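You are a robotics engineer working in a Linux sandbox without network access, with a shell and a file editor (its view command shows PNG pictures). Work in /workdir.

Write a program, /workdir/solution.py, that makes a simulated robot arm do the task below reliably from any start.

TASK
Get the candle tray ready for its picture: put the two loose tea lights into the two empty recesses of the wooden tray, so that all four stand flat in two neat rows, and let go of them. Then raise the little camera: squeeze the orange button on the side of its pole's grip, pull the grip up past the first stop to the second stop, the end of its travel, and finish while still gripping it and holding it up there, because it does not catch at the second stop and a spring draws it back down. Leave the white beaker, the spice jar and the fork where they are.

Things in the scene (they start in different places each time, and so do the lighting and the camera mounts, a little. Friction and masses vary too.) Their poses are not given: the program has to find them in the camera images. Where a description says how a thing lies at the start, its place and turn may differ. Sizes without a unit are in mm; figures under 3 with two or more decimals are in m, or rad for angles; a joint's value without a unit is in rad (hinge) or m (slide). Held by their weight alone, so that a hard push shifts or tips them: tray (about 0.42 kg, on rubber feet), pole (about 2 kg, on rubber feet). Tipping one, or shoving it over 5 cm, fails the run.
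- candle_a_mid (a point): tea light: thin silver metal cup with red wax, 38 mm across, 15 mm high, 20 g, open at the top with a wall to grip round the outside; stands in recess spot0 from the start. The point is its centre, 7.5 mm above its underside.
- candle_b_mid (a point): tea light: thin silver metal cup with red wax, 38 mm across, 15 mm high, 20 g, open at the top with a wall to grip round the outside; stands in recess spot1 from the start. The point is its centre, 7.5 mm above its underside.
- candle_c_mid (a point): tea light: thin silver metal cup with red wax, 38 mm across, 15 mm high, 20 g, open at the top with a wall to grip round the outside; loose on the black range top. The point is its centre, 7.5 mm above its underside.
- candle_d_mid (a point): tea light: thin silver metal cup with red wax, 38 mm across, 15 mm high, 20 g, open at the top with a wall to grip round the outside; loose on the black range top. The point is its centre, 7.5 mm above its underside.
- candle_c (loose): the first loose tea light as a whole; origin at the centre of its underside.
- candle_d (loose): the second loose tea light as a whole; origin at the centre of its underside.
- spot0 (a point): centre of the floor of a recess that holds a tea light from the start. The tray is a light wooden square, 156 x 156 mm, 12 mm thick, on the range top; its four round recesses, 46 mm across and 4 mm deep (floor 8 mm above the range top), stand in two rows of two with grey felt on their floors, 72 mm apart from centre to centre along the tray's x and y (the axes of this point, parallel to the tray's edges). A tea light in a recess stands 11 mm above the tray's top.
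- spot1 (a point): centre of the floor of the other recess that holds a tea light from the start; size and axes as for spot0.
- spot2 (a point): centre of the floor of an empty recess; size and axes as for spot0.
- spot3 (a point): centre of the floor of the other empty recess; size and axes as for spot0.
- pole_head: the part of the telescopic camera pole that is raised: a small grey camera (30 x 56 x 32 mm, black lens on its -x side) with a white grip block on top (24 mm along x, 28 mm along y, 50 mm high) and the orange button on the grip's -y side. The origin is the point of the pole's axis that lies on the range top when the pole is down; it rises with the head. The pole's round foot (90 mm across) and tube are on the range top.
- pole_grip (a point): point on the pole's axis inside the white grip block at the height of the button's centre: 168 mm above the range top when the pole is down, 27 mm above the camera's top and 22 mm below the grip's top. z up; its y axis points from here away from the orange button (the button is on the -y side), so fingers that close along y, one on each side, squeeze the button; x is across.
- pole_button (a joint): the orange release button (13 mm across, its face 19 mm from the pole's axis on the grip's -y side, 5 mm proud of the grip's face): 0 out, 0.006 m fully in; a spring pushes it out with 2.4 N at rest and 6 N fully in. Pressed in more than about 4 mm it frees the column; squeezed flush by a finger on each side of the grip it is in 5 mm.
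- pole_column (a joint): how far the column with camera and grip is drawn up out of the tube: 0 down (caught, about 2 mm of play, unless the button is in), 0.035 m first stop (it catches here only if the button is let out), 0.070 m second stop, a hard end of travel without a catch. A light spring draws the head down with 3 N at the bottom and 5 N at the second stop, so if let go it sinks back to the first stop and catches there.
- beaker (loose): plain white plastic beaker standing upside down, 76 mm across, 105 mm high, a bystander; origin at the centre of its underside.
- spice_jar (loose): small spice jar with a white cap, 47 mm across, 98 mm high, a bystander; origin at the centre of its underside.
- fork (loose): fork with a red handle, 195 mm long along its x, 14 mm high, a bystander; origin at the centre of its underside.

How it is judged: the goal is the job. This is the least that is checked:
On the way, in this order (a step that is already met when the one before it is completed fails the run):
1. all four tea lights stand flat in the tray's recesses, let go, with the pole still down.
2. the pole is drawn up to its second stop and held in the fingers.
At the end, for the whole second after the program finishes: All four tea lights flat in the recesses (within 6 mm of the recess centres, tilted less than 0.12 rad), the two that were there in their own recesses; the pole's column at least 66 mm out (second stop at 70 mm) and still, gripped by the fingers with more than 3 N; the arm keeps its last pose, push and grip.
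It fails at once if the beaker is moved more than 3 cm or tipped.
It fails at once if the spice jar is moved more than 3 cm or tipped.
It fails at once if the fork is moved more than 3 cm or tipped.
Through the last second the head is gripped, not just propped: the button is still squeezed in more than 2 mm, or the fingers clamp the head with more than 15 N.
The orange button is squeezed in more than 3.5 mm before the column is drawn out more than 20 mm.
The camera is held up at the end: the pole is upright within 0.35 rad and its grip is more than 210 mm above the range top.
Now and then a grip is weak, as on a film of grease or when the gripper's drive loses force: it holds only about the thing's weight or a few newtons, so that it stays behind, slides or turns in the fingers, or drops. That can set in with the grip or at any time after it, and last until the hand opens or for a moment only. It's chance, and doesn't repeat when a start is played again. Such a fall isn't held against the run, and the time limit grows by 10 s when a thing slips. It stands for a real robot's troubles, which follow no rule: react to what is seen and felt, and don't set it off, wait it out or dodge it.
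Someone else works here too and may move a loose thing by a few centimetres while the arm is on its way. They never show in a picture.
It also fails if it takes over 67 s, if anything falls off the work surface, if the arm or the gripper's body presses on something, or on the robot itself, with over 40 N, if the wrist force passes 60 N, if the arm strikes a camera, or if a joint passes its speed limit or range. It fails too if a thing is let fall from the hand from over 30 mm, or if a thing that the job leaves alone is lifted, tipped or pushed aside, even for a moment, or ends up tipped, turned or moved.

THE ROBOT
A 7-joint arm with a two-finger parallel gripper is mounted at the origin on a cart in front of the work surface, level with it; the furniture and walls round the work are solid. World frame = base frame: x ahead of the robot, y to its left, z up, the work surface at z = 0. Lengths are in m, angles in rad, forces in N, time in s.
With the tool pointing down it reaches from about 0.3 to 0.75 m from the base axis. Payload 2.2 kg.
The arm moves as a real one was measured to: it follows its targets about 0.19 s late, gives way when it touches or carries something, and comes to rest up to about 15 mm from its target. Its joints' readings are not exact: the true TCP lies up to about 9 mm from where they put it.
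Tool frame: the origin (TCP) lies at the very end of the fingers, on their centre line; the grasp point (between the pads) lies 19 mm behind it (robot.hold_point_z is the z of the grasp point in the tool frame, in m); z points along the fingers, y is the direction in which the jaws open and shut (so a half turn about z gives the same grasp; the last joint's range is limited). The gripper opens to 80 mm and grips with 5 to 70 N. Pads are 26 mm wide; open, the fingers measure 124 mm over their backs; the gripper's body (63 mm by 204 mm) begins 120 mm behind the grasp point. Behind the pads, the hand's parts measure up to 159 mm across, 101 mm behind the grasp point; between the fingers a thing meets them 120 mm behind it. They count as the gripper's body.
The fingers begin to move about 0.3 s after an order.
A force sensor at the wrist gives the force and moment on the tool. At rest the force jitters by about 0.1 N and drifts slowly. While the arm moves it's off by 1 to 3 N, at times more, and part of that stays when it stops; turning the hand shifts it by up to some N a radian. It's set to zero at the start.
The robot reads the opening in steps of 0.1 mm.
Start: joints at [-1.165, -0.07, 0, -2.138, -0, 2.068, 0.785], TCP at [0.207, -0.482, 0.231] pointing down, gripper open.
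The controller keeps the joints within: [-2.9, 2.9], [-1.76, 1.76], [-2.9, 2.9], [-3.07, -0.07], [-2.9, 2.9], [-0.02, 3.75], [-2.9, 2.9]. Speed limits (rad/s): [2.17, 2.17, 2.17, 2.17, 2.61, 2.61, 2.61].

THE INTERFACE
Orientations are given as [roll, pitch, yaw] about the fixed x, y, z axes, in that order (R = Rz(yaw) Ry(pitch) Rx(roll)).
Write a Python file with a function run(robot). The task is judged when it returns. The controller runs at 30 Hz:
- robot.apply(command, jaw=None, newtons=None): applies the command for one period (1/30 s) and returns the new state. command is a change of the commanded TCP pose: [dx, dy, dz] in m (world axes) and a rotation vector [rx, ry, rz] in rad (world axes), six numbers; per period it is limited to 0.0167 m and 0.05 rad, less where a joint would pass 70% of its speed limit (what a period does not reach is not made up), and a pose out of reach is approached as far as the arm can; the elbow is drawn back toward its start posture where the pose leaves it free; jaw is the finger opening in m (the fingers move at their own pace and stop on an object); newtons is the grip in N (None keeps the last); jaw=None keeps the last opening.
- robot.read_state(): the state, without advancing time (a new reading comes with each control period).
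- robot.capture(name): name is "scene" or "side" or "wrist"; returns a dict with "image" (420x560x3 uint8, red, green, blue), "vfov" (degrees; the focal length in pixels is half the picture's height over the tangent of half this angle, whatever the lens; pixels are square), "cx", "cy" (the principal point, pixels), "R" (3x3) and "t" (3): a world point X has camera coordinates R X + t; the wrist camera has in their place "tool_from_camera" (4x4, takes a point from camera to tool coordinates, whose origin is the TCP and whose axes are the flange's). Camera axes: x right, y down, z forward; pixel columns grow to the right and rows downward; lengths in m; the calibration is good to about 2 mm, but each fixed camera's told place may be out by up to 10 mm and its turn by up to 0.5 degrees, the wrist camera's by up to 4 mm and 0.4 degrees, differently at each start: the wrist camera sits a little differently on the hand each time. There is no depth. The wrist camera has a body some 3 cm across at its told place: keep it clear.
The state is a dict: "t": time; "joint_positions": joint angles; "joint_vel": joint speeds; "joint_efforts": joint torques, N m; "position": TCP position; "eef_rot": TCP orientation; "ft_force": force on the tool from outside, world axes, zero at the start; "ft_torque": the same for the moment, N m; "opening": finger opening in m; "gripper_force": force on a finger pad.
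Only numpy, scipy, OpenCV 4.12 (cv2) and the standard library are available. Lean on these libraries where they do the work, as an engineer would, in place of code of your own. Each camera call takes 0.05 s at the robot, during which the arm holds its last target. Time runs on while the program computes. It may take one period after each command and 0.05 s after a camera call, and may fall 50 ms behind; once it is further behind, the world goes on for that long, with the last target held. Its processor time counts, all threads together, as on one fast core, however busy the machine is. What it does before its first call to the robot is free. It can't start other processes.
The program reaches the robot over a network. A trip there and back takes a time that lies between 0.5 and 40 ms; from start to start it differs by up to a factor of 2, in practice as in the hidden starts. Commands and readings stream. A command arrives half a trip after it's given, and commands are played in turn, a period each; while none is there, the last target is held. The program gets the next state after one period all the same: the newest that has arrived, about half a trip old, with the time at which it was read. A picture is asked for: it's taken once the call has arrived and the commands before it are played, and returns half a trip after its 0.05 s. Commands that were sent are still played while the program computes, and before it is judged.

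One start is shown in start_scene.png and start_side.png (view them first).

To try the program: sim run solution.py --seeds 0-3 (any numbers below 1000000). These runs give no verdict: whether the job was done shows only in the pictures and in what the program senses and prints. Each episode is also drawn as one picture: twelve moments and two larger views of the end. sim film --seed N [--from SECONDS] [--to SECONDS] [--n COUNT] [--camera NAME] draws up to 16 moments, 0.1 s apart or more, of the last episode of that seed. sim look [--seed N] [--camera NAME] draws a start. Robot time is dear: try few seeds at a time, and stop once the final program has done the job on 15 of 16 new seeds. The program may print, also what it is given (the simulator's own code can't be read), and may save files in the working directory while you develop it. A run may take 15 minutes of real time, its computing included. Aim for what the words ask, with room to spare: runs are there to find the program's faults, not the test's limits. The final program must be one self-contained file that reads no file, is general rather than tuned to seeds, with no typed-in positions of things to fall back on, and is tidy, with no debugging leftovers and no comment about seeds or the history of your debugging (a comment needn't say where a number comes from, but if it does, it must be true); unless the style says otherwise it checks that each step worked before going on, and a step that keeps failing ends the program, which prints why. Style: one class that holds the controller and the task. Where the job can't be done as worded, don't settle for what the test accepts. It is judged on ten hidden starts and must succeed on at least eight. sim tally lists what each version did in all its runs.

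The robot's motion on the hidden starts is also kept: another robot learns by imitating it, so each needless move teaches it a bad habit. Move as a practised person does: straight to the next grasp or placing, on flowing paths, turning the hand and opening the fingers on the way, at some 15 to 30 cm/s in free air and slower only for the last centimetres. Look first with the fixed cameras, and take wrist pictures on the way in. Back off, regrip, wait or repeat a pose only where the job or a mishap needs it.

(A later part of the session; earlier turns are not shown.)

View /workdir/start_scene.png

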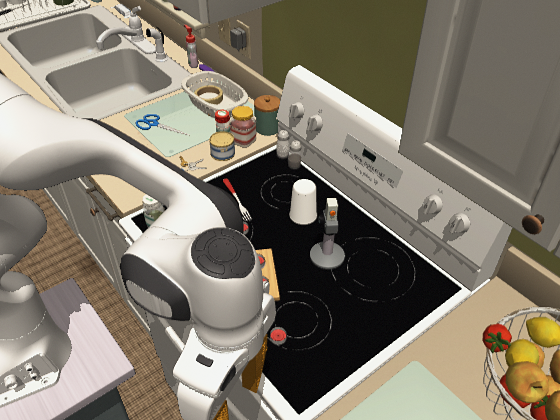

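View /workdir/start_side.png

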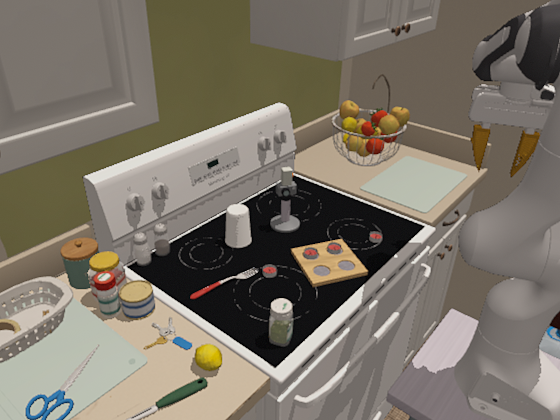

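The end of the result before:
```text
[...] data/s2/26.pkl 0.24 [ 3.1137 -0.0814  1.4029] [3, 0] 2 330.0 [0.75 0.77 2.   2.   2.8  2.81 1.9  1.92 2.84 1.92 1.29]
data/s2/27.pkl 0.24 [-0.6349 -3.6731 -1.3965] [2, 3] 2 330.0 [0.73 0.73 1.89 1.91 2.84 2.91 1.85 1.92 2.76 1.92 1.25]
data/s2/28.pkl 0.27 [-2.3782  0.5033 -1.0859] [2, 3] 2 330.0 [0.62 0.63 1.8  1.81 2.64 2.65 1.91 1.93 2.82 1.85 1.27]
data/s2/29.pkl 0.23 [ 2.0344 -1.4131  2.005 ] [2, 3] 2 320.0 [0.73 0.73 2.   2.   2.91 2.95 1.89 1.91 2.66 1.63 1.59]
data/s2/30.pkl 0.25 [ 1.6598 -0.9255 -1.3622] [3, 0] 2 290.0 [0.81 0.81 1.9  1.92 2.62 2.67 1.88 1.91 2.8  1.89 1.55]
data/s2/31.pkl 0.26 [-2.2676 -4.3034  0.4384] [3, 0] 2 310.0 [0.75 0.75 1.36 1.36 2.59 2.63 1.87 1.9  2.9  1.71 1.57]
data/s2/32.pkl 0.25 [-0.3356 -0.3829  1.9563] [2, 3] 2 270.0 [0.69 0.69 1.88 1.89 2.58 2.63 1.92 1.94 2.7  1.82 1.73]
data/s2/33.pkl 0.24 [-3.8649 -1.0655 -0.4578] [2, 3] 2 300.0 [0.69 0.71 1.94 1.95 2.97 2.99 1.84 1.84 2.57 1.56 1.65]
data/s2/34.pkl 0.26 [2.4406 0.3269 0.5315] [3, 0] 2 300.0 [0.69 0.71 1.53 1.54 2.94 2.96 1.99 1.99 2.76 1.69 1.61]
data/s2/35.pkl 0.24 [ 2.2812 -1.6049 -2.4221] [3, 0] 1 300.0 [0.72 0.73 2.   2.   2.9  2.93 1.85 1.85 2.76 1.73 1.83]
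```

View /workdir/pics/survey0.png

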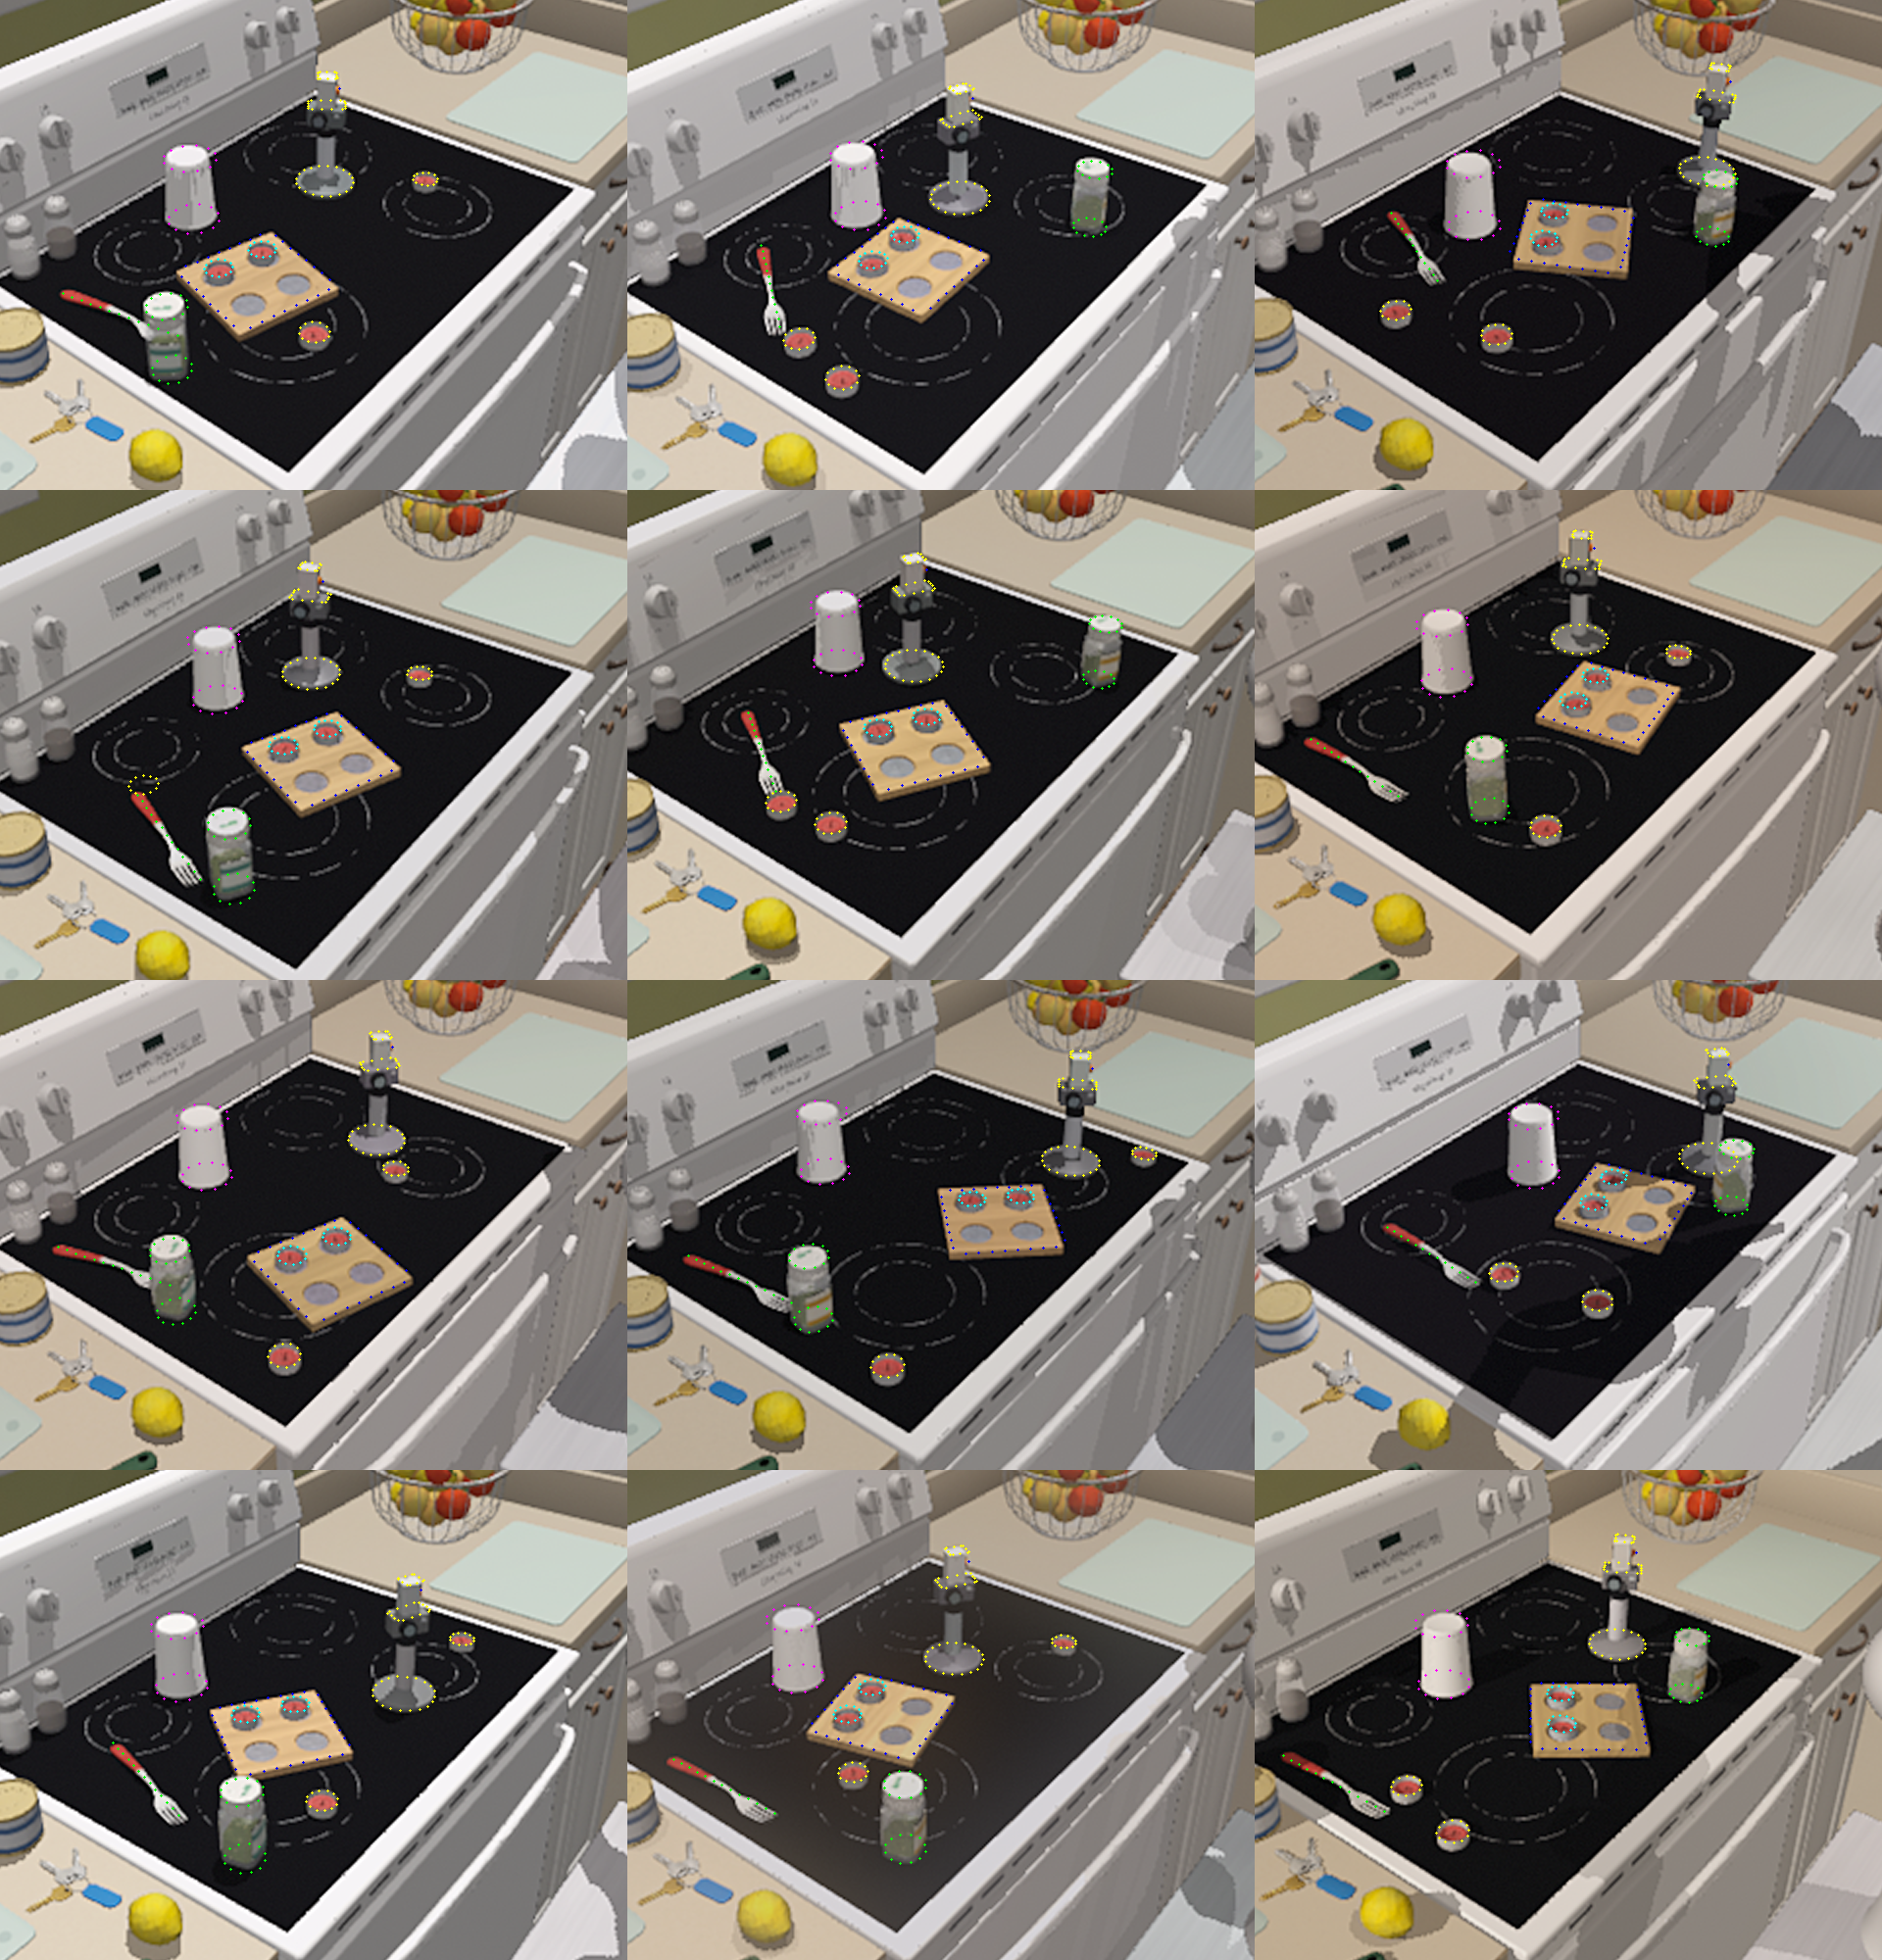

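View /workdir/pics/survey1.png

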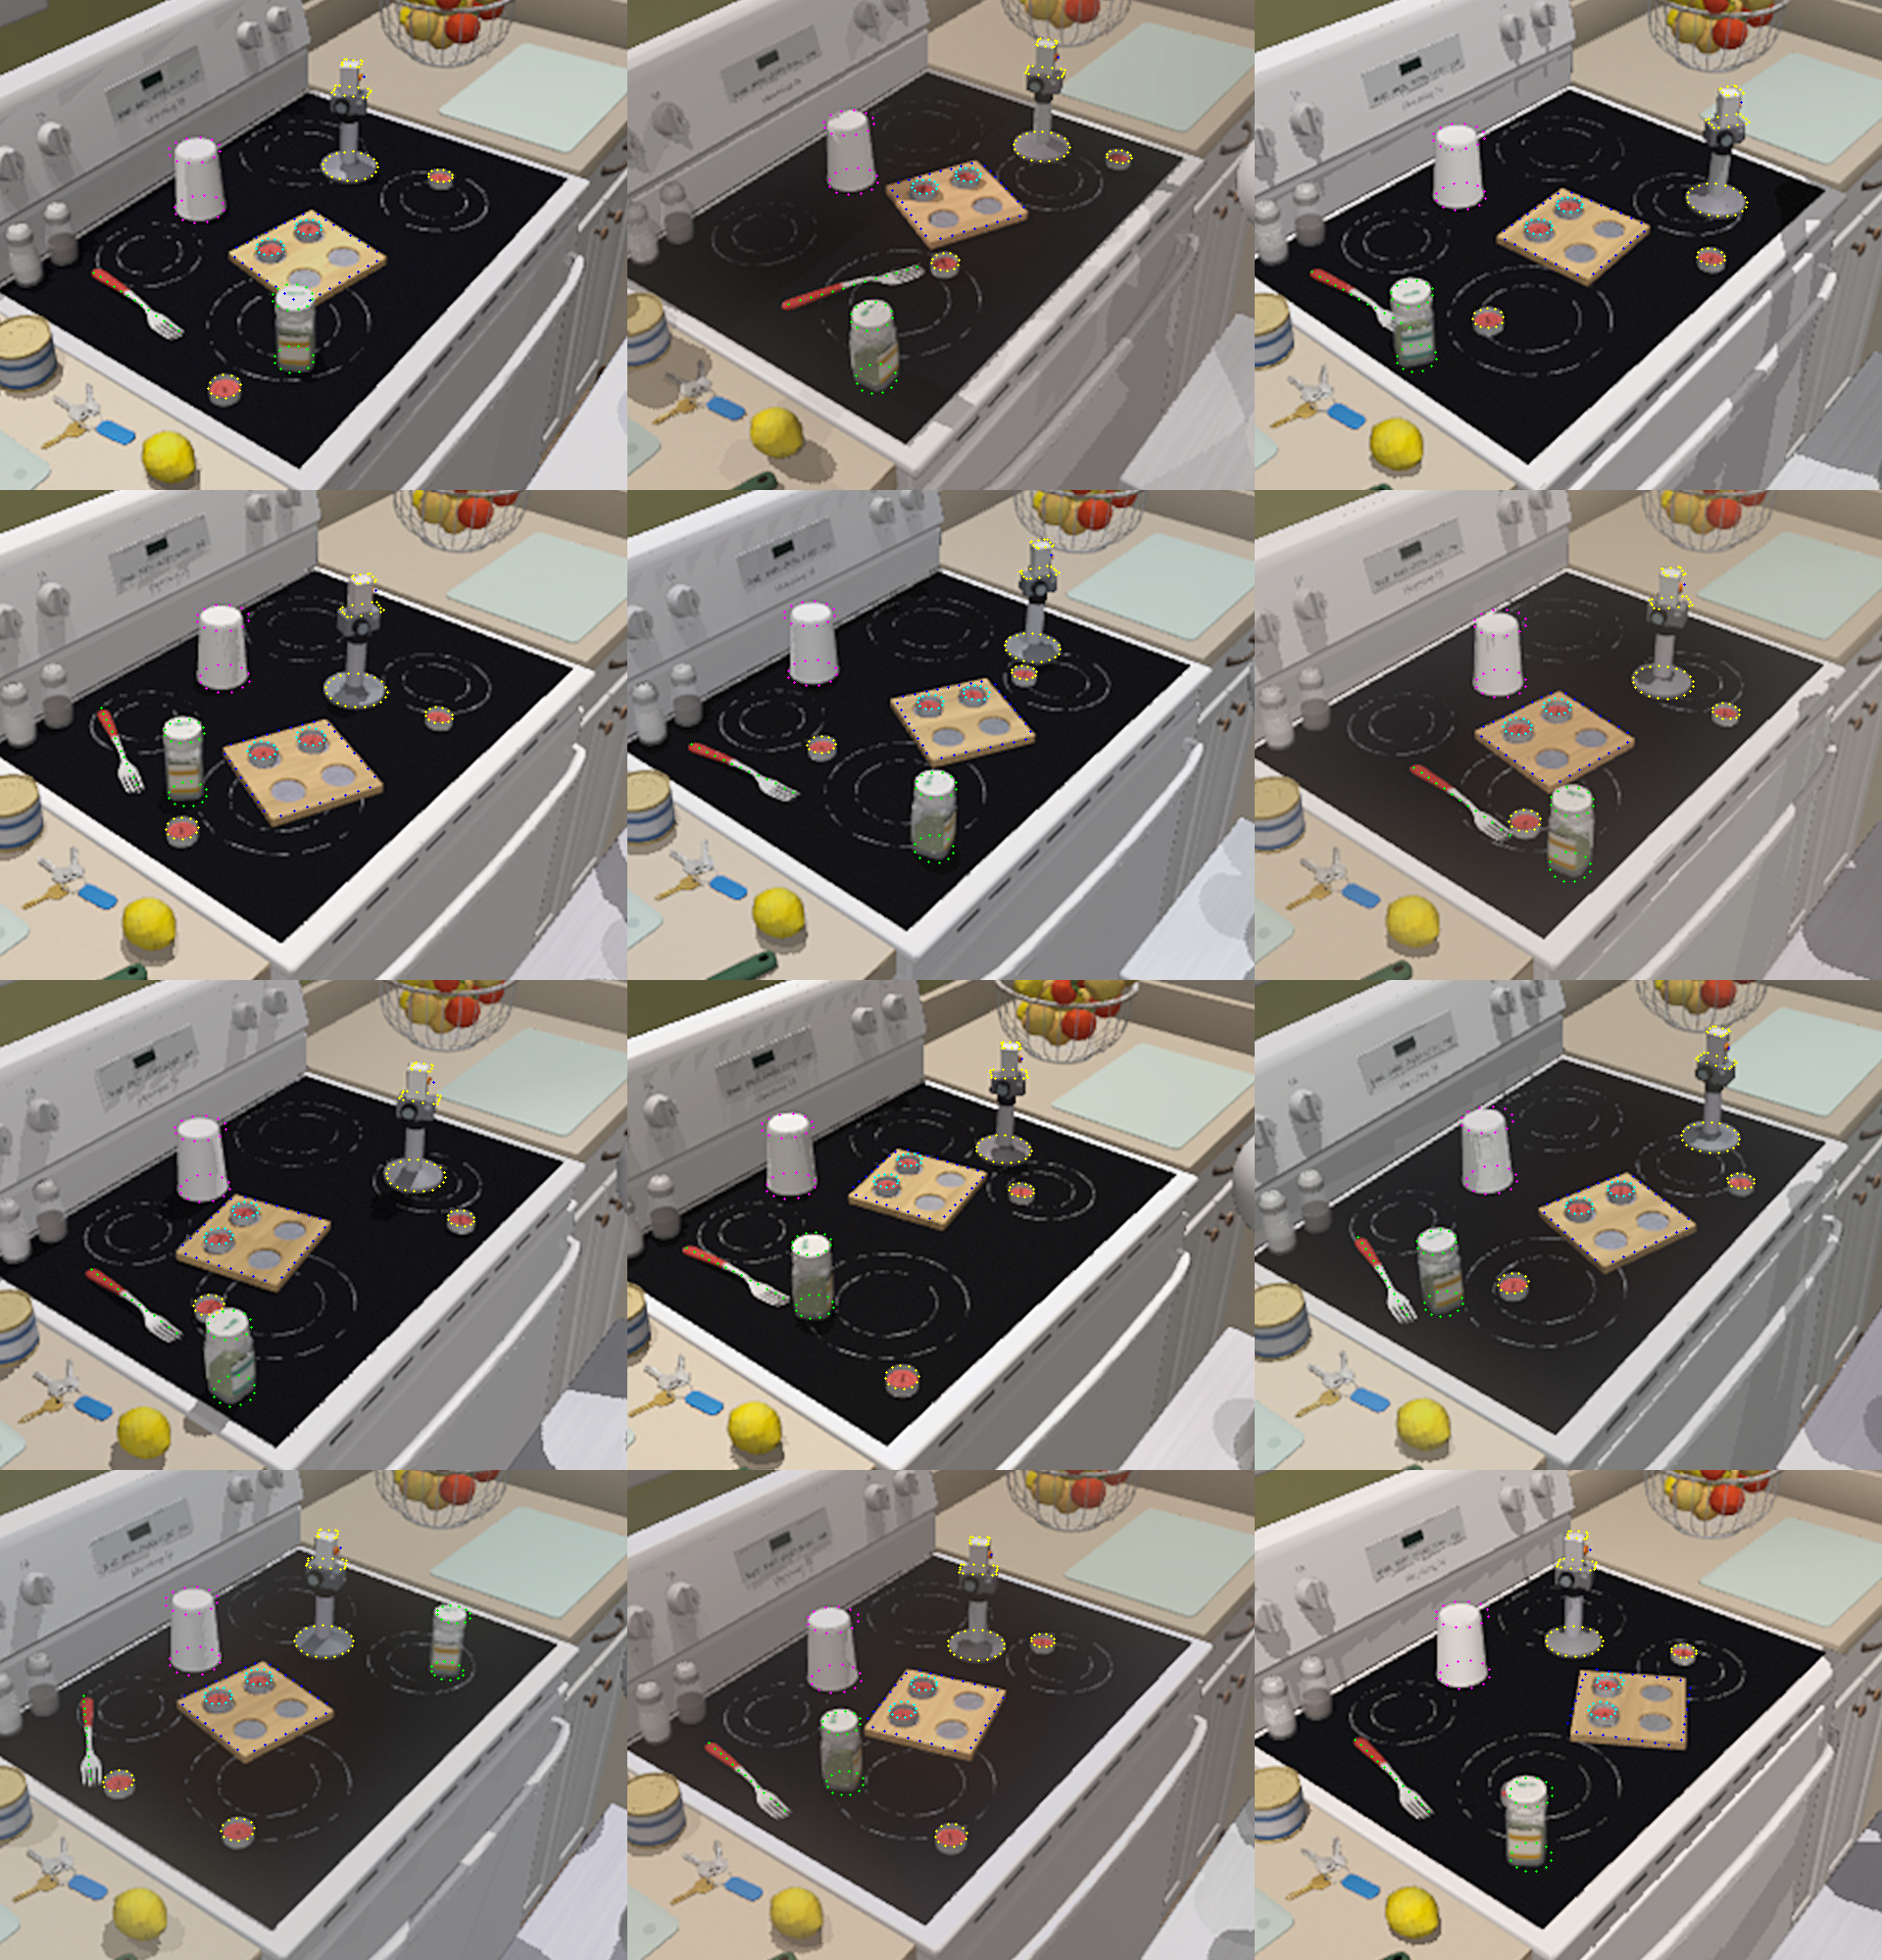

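```bash
cd /workdir; PYTHONPATH=$PYTHONPATH:dev python3 - <<'E'
from ed import *
rep("ATTEMPTS = 4\n","ATTEMPTS = 4\nSLACK = {\"wrist\": 0.005, \"side\": 0.012, \"scene\": 0.03}     # how far a camera may be out against the map\n")
rep("""        self.things = []
        self.tray = self.pole = self.range_top = None
""","""        self.map_shift = np.zeros(3)    # from the side camera's world to that of the arm's readings
        self.things = []
        self.tray = self.pole = self.range_top = self.side_camera = None
""")
rep("""    def make_view(picture, rotation, centre):""","""    def make_view(name, picture, rotation, centre):""")
rep("hidden=None, tool=None, features={})","slack=SLACK[name], hidden=None, tool=None, features={})")
rep("return self.make_view(picture, rotation, -rotation @ picture[\"t\"])","return self.make_view(name, picture, rotation, self.map_shift * (name == \"side\") - rotation @ picture[\"t\"])")
rep("view = self.make_view(picture, rotation @ mount","view = self.make_view(\"wrist\", picture, rotation @ mount")
rep("view = self.make_view(picture, mount","view = self.make_view(\"wrist\", picture, mount")
rep("""        self.calibrate_wrist_camera()
""","""        self.side_camera = side.centre
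        self.calibrate_wrist_camera()
""")
rep("""            for other in self.things:
                if not other.seen and other is not thing:
                    other.pose[:3] += pose[:3] - thing.pose[:3]
""","""            shift = pose[:3] - thing.pose[:3]
            self.map_shift += shift
            for other in self.things:
                if not other.seen:
                    other.pose[:3] += shift
""")
rep("""            if narrow > 0.007 and 0.012 < wide < 0.023 and self.on_range_top(points.mean(axis=0), -0.03):
                discs.append(np.r_[points.mean(axis=0), level, 0])
""","""            centre = points.mean(axis=0)
            on_handle = any(np.linalg.norm(line[:, :2] - centre, axis=1).min() < 0.014 + view.slack for line in handles)
            if narrow > 0.007 and 0.012 < wide < 0.023 and self.on_range_top(centre, -0.03) and not on_handle:
                discs.append(np.r_[centre, level, 0])
""")
rep("""        discs = []
""","""        handles = [self.placed(t.pose, np.linspace([-0.095, 0, 0], [-0.02, 0, 0], 9)) for t in self.things if t.kind == "fork"]
        discs = []
""")
rep("count, labels, stats, _ =","_, labels, stats, _ =")
between("    def add_candles","    # ------------------------------------------------------------------ close looks",'''    def add_candles(self, view):
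        """Put the tea lights that a picture shows, and the map lacks, on the map."""
        known = [t for t in self.things if t.kind == "candle"]
        for pose in self.red_discs(view):
            if all(np.linalg.norm((pose - t.pose)[:2]) > view.slack + (0.023 if t.seen else 0.035) for t in known):
                candle = self.add_thing("candle", pose)
                if view.tool and self.tray.seen and self.track_candle(view, candle):
                    self.note_if_seated(candle)

''')
between("    def search_for_candles","    def raise_pole",'''    def search_for_candles(self, lowest=0.0):
        """Find the loose tea lights afresh: from here, from higher up, then behind the tall things."""
        here = max(self.ref[2], lowest)
        vantages = [np.r_[self.ref[:2], z] for z in [here] + [z for z in (0.12, OVERHEAD) if z > here + 0.01]]
        for thing in self.things[::-1]:
            if thing.kind in ("jar", "pole"):
                behind = (thing.pose[:3] - self.side_camera)[:2]
                vantages.append(np.r_[thing.pose[:2] + 0.09 * behind / np.linalg.norm(behind), OVERHEAD])
        for vantage in vantages:
            if vantage[2] == OVERHEAD and self.loose_candles():
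                return
            self.move_straight(np.r_[vantage, np.clip(self.ref[3], -1.3, 1.3) if vantage[2] == OVERHEAD else self.ref[3]])
            for candle in self.loose_candles():
                self.forget(candle)
            view = self.wrist_view()
            self.track_tray(view)
            self.add_candles(view)
            for name in ("side", "scene"):
                if self.candles_missing():
                    self.add_candles(self.fixed_view(name))
            if not self.candles_missing():
                return
        if not self.loose_candles():
            raise RuntimeError("no camera shows another upright tea light")

    def candles_missing(self, in_hand=0):
        return len(self.seated) + len(self.loose_candles()) + in_hand < len(RECESSES)

''')
rep("if not self.all_candles_known():","if self.candles_missing():")
rep("TALL = 0.06 ","OVERHEAD = 0.235            # fingertips above everything on the range top\nTALL = 0.06 ")
rep("""            if not self.track_candle(view, candle):
                return None
            if np""","""            if not self.track_candle(view, candle):
                return None
            if self.candles_missing():
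                self.add_candles(view)
            if np""")
rep("""            width = self.close_hand(CANDLE_GRIP)
""","""            if self.candles_missing():
                self.add_candles(self.fixed_view("scene"))
            width = self.close_hand(CANDLE_GRIP)
""")
rep("""        def look(view, goal):
            held = self""","""        def look(view, goal):
            nonlocal recess
            held = self""")
rep("""            return np.r_[release_position(goal[3]), goal[3]] if self.track_tray(view) else None
""","""            if not self.track_tray(view):
                return None
            if self.candles_missing(in_hand=1):
                self.add_candles(view)
            if recess in self.seated:
                recess = min(set(range(len(RECESSES))) - set(self.seated))
            return np.r_[release_position(goal[3]), goal[3]]
""")
rep("""            self.blank_out(view, hang + np.vstack([self.ring(0.02, 0), self.ring(0.02, -CANDLE_H)]))
""","""            self.blank_out(view, hang + np.vstack([self.ring(0.02, 0), self.ring(0.02, -CANDLE_H)]))
""")
rep("""        cv2.polylines(view.hidden, [outline], True, 1, 4)
""","""        cv2.polylines(view.hidden, [outline], True, 1, 4)
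        view.features.clear()
""")
between("    def move_straight","    def approach",'''    def move_straight(self, goal):
        """Go straight to a pose and let the arm catch up."""
        start = self.ref
        seconds = max(np.linalg.norm((goal - start)[:3]) / CRUISE, abs(goal[3] - start[3]) / TURN_RATE)
        periods = int(1.6 * seconds / DT) + 4
        for u in np.arange(1, periods + 1) / periods:
            self.tick(start + (goal - start) * u * u * (3 - 2 * u))
        self.pause(LAG)

''')
save()
E
cat > dev/plan.py <<'E'
from loop import *
import glob,time,cv2,solution as S
from off import Fake
def one(f):
    d=pickle.load(open(f,'rb'));T0=S.CandleTrayTask(Fake(d));T0.survey()
    R=Sim(np.random.default_rng(1));T=S.CandleTrayTask(R);T.things,T.tray,T.pole,T.seated=T0.things,T0.tray,T0.pole,T0.seated
    def wv(): R.adv();R.adv();T.state=R.read_state()
    T.wrist_view=wv;out=[];poses=[];ap=R.apply;traces=[]
    def apply(c,jaw=None,newtons=None): s=ap(c);poses.append(np.r_[s['position'],s['eef_rot'][2],s['joint_positions'][6]]);return s
    R.apply=apply
    def leg(g,jaw,ign,lowign,**kw):
        y0=T.ref[3];poses.clear();t0=R.t;c=time.process_time();T.plan_path(g,jaw,kw['above'],kw.get('straight',.03),False);c=time.process_time()-c
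        T.approach(g,lambda v,goal:goal,jaw,touch=(0,0),**kw);T.pause(.5);P=np.array(poses);traces.append(P)
        tall=T.obstacles(ign);tall=tall[tall[:,2]>.06];low=T.obstacles(lowign);low=low[low[:,2]<.06]
        gt=T.clearance(P[:,:4],jaw,tall);gl=T.clearance(P[:,:4]+[0,0,.007,0],jaw,low)
        out.append('%4.0f° %.1fs z%2.0f T%3.0f/%3.0f L%3.0f/%3.0f'%(np.degrees(g[3]-y0),R.t-t0-.5,P[:,2].max()*100,min(gt.min(),.099)*1e3,min(gt[-1],.099)*1e3,min(gl.min(),.099)*1e3,min(gl[-1],.099)*1e3)+('!q7' if abs(P[:,4]).max()>2.75 else '')+('!cpu' if c>.045 else ''))
    prev=[]
    while T.loose_candles():
        c,r=T.next_job();p=c.pose[:3]+[0,0,.0055];leg(np.r_[p,T.clearest_yaw(p,T.ref[3],.06,[c])],.06,[],[c,T.tray]*0+[c]+prev+([T.tray] if prev else []),above=.13,guard=.025,tolerance=.005)
        T.forget(c);p=T.recess_position(r)+[0,0,.0055];leg(np.r_[p,T.clearest_yaw(p,T.ref[3],.052,[T.tray])],.052,[],[T.tray],above=.09,guard=.012,tolerance=.002,holding=lambda:True)
        T.things.append(c);c.pose[:3]=T.recess_position(r);T.seated[r]=c;prev=[c]
    p=T.pole.pose[:3]+[0,0,.151];ys=T.reachable_yaws(p,T.pole.pose[3]+np.pi*np.arange(-3,4));leg(np.r_[p,ys[np.argmin(abs(ys-T.ref[3]))]],.06,[T.pole],[T.tray]+prev,above=.11,guard=.055,tolerance=.004,straight=.05)
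    P=traces[-1];far=np.linalg.norm(P[:,:2]-p[:2],axis=1)>.012;o=T.obstacles([t for t in T.things if t is not T.pole])
    return f[-6:-4]+' '+' |'.join(out)+' P%3.0f'%(T.clearance(P[far,:4],.06,o).min()*1e3)
if __name__=='__main__':
    from multiprocessing import Pool
    cv2.setNumThreads(0)
    with Pool(4) as p: print('\n'.join(p.map(one,sorted(glob.glob('data/start_*.pkl'))+sorted(glob.glob('data/s2/*.pkl')))))
E
export OMP_NUM_THREADS=1 OPENBLAS_NUM_THREADS=1; python3 dev/plan.py
```

```text
00  -10° 3.2s z23 T 40/ 41 L 48/ 49 |   5° 3.8s z19 T 36/ 55 L 15/ 15 | 110° 3.4s z12 T 35/ 36 L 11/ 69 |  25° 2.9s z 9 T 36/ 63 L 18/ 19 |  47° 3.1s z26 T 62/ 99 L 16/ 99 P 33
01   80° 4.5s z23 T 71/ 99 L 25/ 25 |   0° 2.7s z 9 T 68/ 68 L 23/ 33 |   0° 2.7s z12 T 35/ 35 L 30/ 38 |  25° 2.8s z10 T 32/ 32 L 20/ 20 |  82° 3.3s z25 T 68/ 78 L 18/ 99 P 32
02   15° 4.2s z23 T 75/ 99 L 29/ 29 |   0° 2.8s z10 T 48/ 48 L 30/ 31 | -25° 3.0s z12 T 47/ 99 L 19/ 19 |   5° 3.1s z 9 T 35/ 35 L 17/ 19 |  12° 3.1s z26 T 45/ 93 L 17/ 99 P 35
03  -20° 3.1s z23 T 45/ 46 L 55/ 55 |   5° 3.4s z12 T 40/ 75 L 15/ 16 |  85° 3.2s z12 T 24/ 24 L 11/ 72 | -30° 3.1s z10 T 23/ 33 L 19/ 20 | -23° 3.0s z26 T 83/ 99 L 17/ 99 P 33
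04  140° 4.2s z23 T 34/ 39 L 46/ 47 | -50° 3.0s z10 T 38/ 75 L 28/ 29 | 105° 3.3s z12 T 32/ 32 L 26/ 44 |   0° 2.7s z10 T 31/ 99 L 20/ 20 |-178° 4.7s z24 T 99/ 99 L 18/ 99 P 33
05    0° 2.9s z23 T 49/ 49 L 70/ 70 |   0° 2.8s z10 T 47/ 69 L 36/ 36 |  35° 2.9s z12 T 69/ 92 L 10/ 10 |  15° 2.7s z10 T 88/ 88 L 10/ 19 | -33° 3.0s z24 T 99/ 99 L 15/ 99 P 34
06    0° 3.2s z23 T 79/ 81 L 94/ 96 |  15° 3.5s z12 T 37/ 76 L 29/ 29 |  10° 2.8s z12 T 36/ 42 L 27/ 99 | -20° 2.9s z10 T 34/ 80 L 18/ 19 |   2° 3.3s z24 T 80/ 99 L 18/ 99 P 33
07  -35° 2.9s z23 T 45/ 46 L 53/ 54 |  25° 3.8s z19 T 33/ 75 L 16/ 17 |  10° 2.6s z12 T 63/ 65 L 11/ 28 |   0° 2.8s z 9 T 43/ 43 L 16/ 16 |  17° 3.1s z25 T 43/ 99 L 11/ 99 P 43
08  -10° 3.2s z23 T 72/ 72 L 30/ 31 |  20° 2.3s z10 T 71/ 80 L 31/ 31 |  40° 2.8s z12 T 33/ 34 L 27/ 99 |  -5° 2.6s z10 T 34/ 83 L 16/ 16 | -58° 3.2s z24 T 82/ 99 L 12/ 99 P 33
09    0° 4.2s z23 T 71/ 99 L 55/ 55 |  55° 2.7s z 9 T 69/ 69 L 28/ 28 |   0° 2.6s z12 T 68/ 99 L 27/ 75 |  -5° 2.8s z 9 T 37/ 39 L 18/ 18 | -13° 3.1s z25 T 38/ 88 L 15/ 99 P 42
10    0° 3.9s z23 T 92/ 99 L 64/ 69 |  50° 2.6s z10 T 92/ 92 L 27/ 28 | -25° 2.9s z12 T 92/ 99 L 18/ 18 |  10° 3.1s z10 T 49/ 49 L 16/ 20 | -18° 3.1s z27 T 43/ 43 L 17/ 99 P 35
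11    0° 4.2s z23 T 99/ 99 L 25/ 25 | -30° 2.5s z10 T 99/ 99 L 21/ 22 |  30° 2.7s z12 T 99/ 99 L 20/ 28 | -25° 2.8s z10 T 43/ 43 L 19/ 20 |  22° 3.1s z24 T 43/ 99 L 17/ 99 P 32
12  -35° 3.2s z23 T 49/ 50 L 61/ 62 |  55° 3.2s z10 T 39/ 84 L 28/ 28 |  20° 2.4s z12 T 51/ 52 L 27/ 88 | -25° 2.3s z10 T 51/ 57 L 18/ 18 |   2° 3.4s z24 T 57/ 99 L 15/ 99 P 32
13   10° 4.5s z23 T 80/ 99 L 30/ 31 |  25° 2.6s z 9 T 68/ 68 L 28/ 28 |  15° 2.6s z12 T 68/ 99 L 15/ 15 | -20° 2.8s z 9 T 32/ 32 L 14/ 18 |  17° 3.0s z26 T 68/ 74 L 15/ 99 P 32
14    0° 4.3s z23 T 73/ 99 L 52/ 52 |   0° 2.7s z 9 T 46/ 46 L 15/ 16 |   0° 3.0s z12 T 46/ 91 L 11/ 54 |   0° 3.2s z10 T 43/ 43 L 15/ 16 |  -3° 3.1s z24 T 43/ 99 L 11/ 99 P 32
15  -35° 3.2s z23 T 48/ 49 L 65/ 66 |  50° 2.9s z10 T 46/ 99 L 29/ 29 | -18° 3.1s z24 T 74/ 74 L 27/ 99 P 33
16   35° 4.4s z23 T 91/ 99 L 28/ 28 |   0° 2.5s z10 T 99/ 99 L 28/ 40 |   0° 2.6s z12 T 99/ 99 L  6/  6 |   0° 2.8s z10 T 91/ 91 L  4/ 16 |   2° 3.1s z24 T 40/ 40 L 11/ 99 P 33
17   35° 3.1s z23 T 41/ 41 L 36/ 38 |  10° 2.4s z10 T 40/ 51 L 28/ 29 | 180° 4.7s z12 T 35/ 35 L 27/ 99 | -25° 3.0s z10 T 32/ 99 L 16/ 16 | -13° 3.1s z24 T 99/ 99 L 13/ 99 P 32
18  180° 4.6s z23 T 24/ 24 L 32/ 32 |  15° 2.8s z10 T 23/ 99 L 28/ 28 |   0° 2.7s z12 T 46/ 46 L 27/ 99 |  -5° 2.3s z10 T 45/ 56 L 18/ 18 |-163° 4.6s z26 T 55/ 99 L 15/ 99 P 49
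19  -50° 2.8s z23 T 42/ 43 L 50/ 51 |  40° 3.3s z12 T 43/ 81 L 28/ 28 |   0° 3.2s z12 T 42/ 42 L 27/ 89 | -10° 3.0s z10 T 42/ 99 L 20/ 20 |  27° 3.2s z24 T 99/ 99 L 18/ 99 P 33
20    0° 3.9s z23 T 68/ 99 L 52/ 52 |  45° 2.7s z10 T 50/ 50 L 27/ 27 |  70° 3.0s z12 T 50/ 99 L 12/ 13 |   5° 2.9s z 9 T 48/ 48 L 12/ 20 | -93° 3.4s z25 T 51/ 86 L 16/ 99 P 37
21    0° 2.9s z23 T 87/ 91 L 94/ 96 |   0° 3.7s z10 T 35/ 82 L 28/ 28 |   0° 2.5s z12 T 46/ 46 L 28/ 90 | -10° 2.3s z10 T 40/ 40 L 19/ 19 |  57° 3.1s z25 T 97/ 99 L 17/ 99 P 40
22  -10° 3.1s z23 T 46/ 48 L 67/ 68 |  55° 3.3s z12 T 40/ 68 L 27/ 27 | -45° 2.5s z11 T 43/ 43 L 26/ 57 |  30° 2.5s z10 T 30/ 31 L 19/ 19 |   7° 3.0s z26 T 71/ 99 L 16/ 99 P 31
23    0° 4.5s z23 T 80/ 99 L 30/ 30 | -45° 3.0s z 9 T 75/ 75 L 30/ 31 |  30° 3.0s z12 T 75/ 99 L 14/ 15 | -10° 3.1s z10 T 32/ 32 L 16/ 19 |  32° 3.0s z26 T 45/ 90 L 17/ 99 P 32
24  -55° 3.1s z23 T 45/ 47 L 55/ 56 |  15° 2.9s z10 T 33/ 99 L 16/ 16 |  45° 3.4s z20 T 30/ 31 L 11/ 67 |   0° 3.1s z16 T 29/ 91 L 19/ 19 |  -8° 3.3s z24 T 91/ 99 L 16/ 99 P 33
25  -70° 3.0s z23 T 44/ 44 L 52/ 53 |  75° 3.2s z12 T 40/ 54 L 28/ 28 |  80° 3.0s z12 T 53/ 88 L  9/ 10 |   0° 2.3s z10 T 68/ 68 L  9/ 20 | -88° 3.4s z24 T 68/ 99 L 18/ 99 P 32
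26    0° 3.2s z23 T 25/ 25 L 46/ 46 |  35° 2.6s z10 T 24/ 90 L 28/ 28 | -40° 2.7s z12 T 42/ 42 L 27/ 33 |  25° 2.8s z 9 T 42/ 52 L 19/ 20 |  17° 3.1s z25 T 97/ 99 L 17/ 99 P 43
27   30° 3.2s z23 T 24/ 24 L 48/ 49 |   0° 2.6s z 9 T 23/ 64 L 37/ 37 | 150° 4.1s z12 T 36/ 36 L 34/ 51 |   0° 2.6s z12 T 31/ 31 L 20/ 20 |-143° 4.2s z24 T 27/ 99 L 18/ 99 P 33
28  180° 4.6s z23 T 29/ 29 L 20/ 21 |   5° 2.5s z10 T 28/ 99 L 29/ 30 |   0° 2.9s z12 T 99/ 99 L 27/ 47 | -10° 2.6s z10 T 83/ 83 L 19/ 19 |-138° 4.2s z26 T 83/ 99 L 16/ 99 P 35
29   15° 3.1s z23 T 18/ 19 L 33/ 34 |  10° 2.9s z10 T 16/ 68 L 29/ 29 |  85° 3.1s z12 T  8/  8 L -7/ -7 |  -5° 2.7s z10 T  7/ 57 L -7/ 20 | -78° 3.3s z25 T 68/ 99 L 17/ 99 P 40
30   -5° 3.1s z23 T 24/ 24 L 53/ 54 |  50° 3.0s z12 T 24/ 75 L 30/ 30 | -65° 2.7s z11 T 42/ 42 L 22/ 23 |   0° 2.6s z 9 T 42/ 43 L 16/ 16 |  17° 3.1s z24 T 43/ 99 L 11/ 99 P 33
31    0° 4.3s z23 T 62/ 62 L 99/ 99 |  45° 3.3s z10 T 44/ 70 L 30/ 30 |  20° 2.6s z12 T 25/ 25 L 29/ 55 |  50° 2.6s z10 T 25/ 42 L 17/ 18 | -98° 3.4s z25 T 99/ 99 L 17/ 99 P 35
32  -20° 3.0s z23 T 24/ 24 L 51/ 51 |  35° 2.6s z10 T 24/ 99 L 29/ 29 | -35° 2.8s z12 T 23/ 24 L 27/ 76 |  15° 2.5s z10 T 24/ 90 L 17/ 18 | -18° 3.3s z24 T 89/ 99 L 16/ 99 P 34
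33    0° 4.4s z23 T 86/ 99 L 82/ 83 |  25° 2.6s z10 T 68/ 68 L 30/ 30 |  55° 2.8s z12 T 68/ 99 L 13/ 13 |  15° 2.9s z10 T 46/ 46 L 12/ 19 | -88° 3.5s z26 T 69/ 99 L 17/ 99 P 35
34  -65° 3.2s z23 T 36/ 37 L 44/ 45 |  20° 2.8s z10 T 35/ 37 L 16/ 16 |  30° 3.0s z12 T 37/ 46 L 14/ 99 |   0° 2.7s z10 T 45/ 76 L 16/ 16 |  22° 3.1s z24 T 75/ 99 L 11/ 99 P 34
35    0° 3.2s z23 T 37/ 37 L 55/ 57 | -55° 2.6s z 9 T 36/ 53 L 29/ 29 |  62° 3.1s z26 T 99/ 99 L 29/ 99 P 40
```

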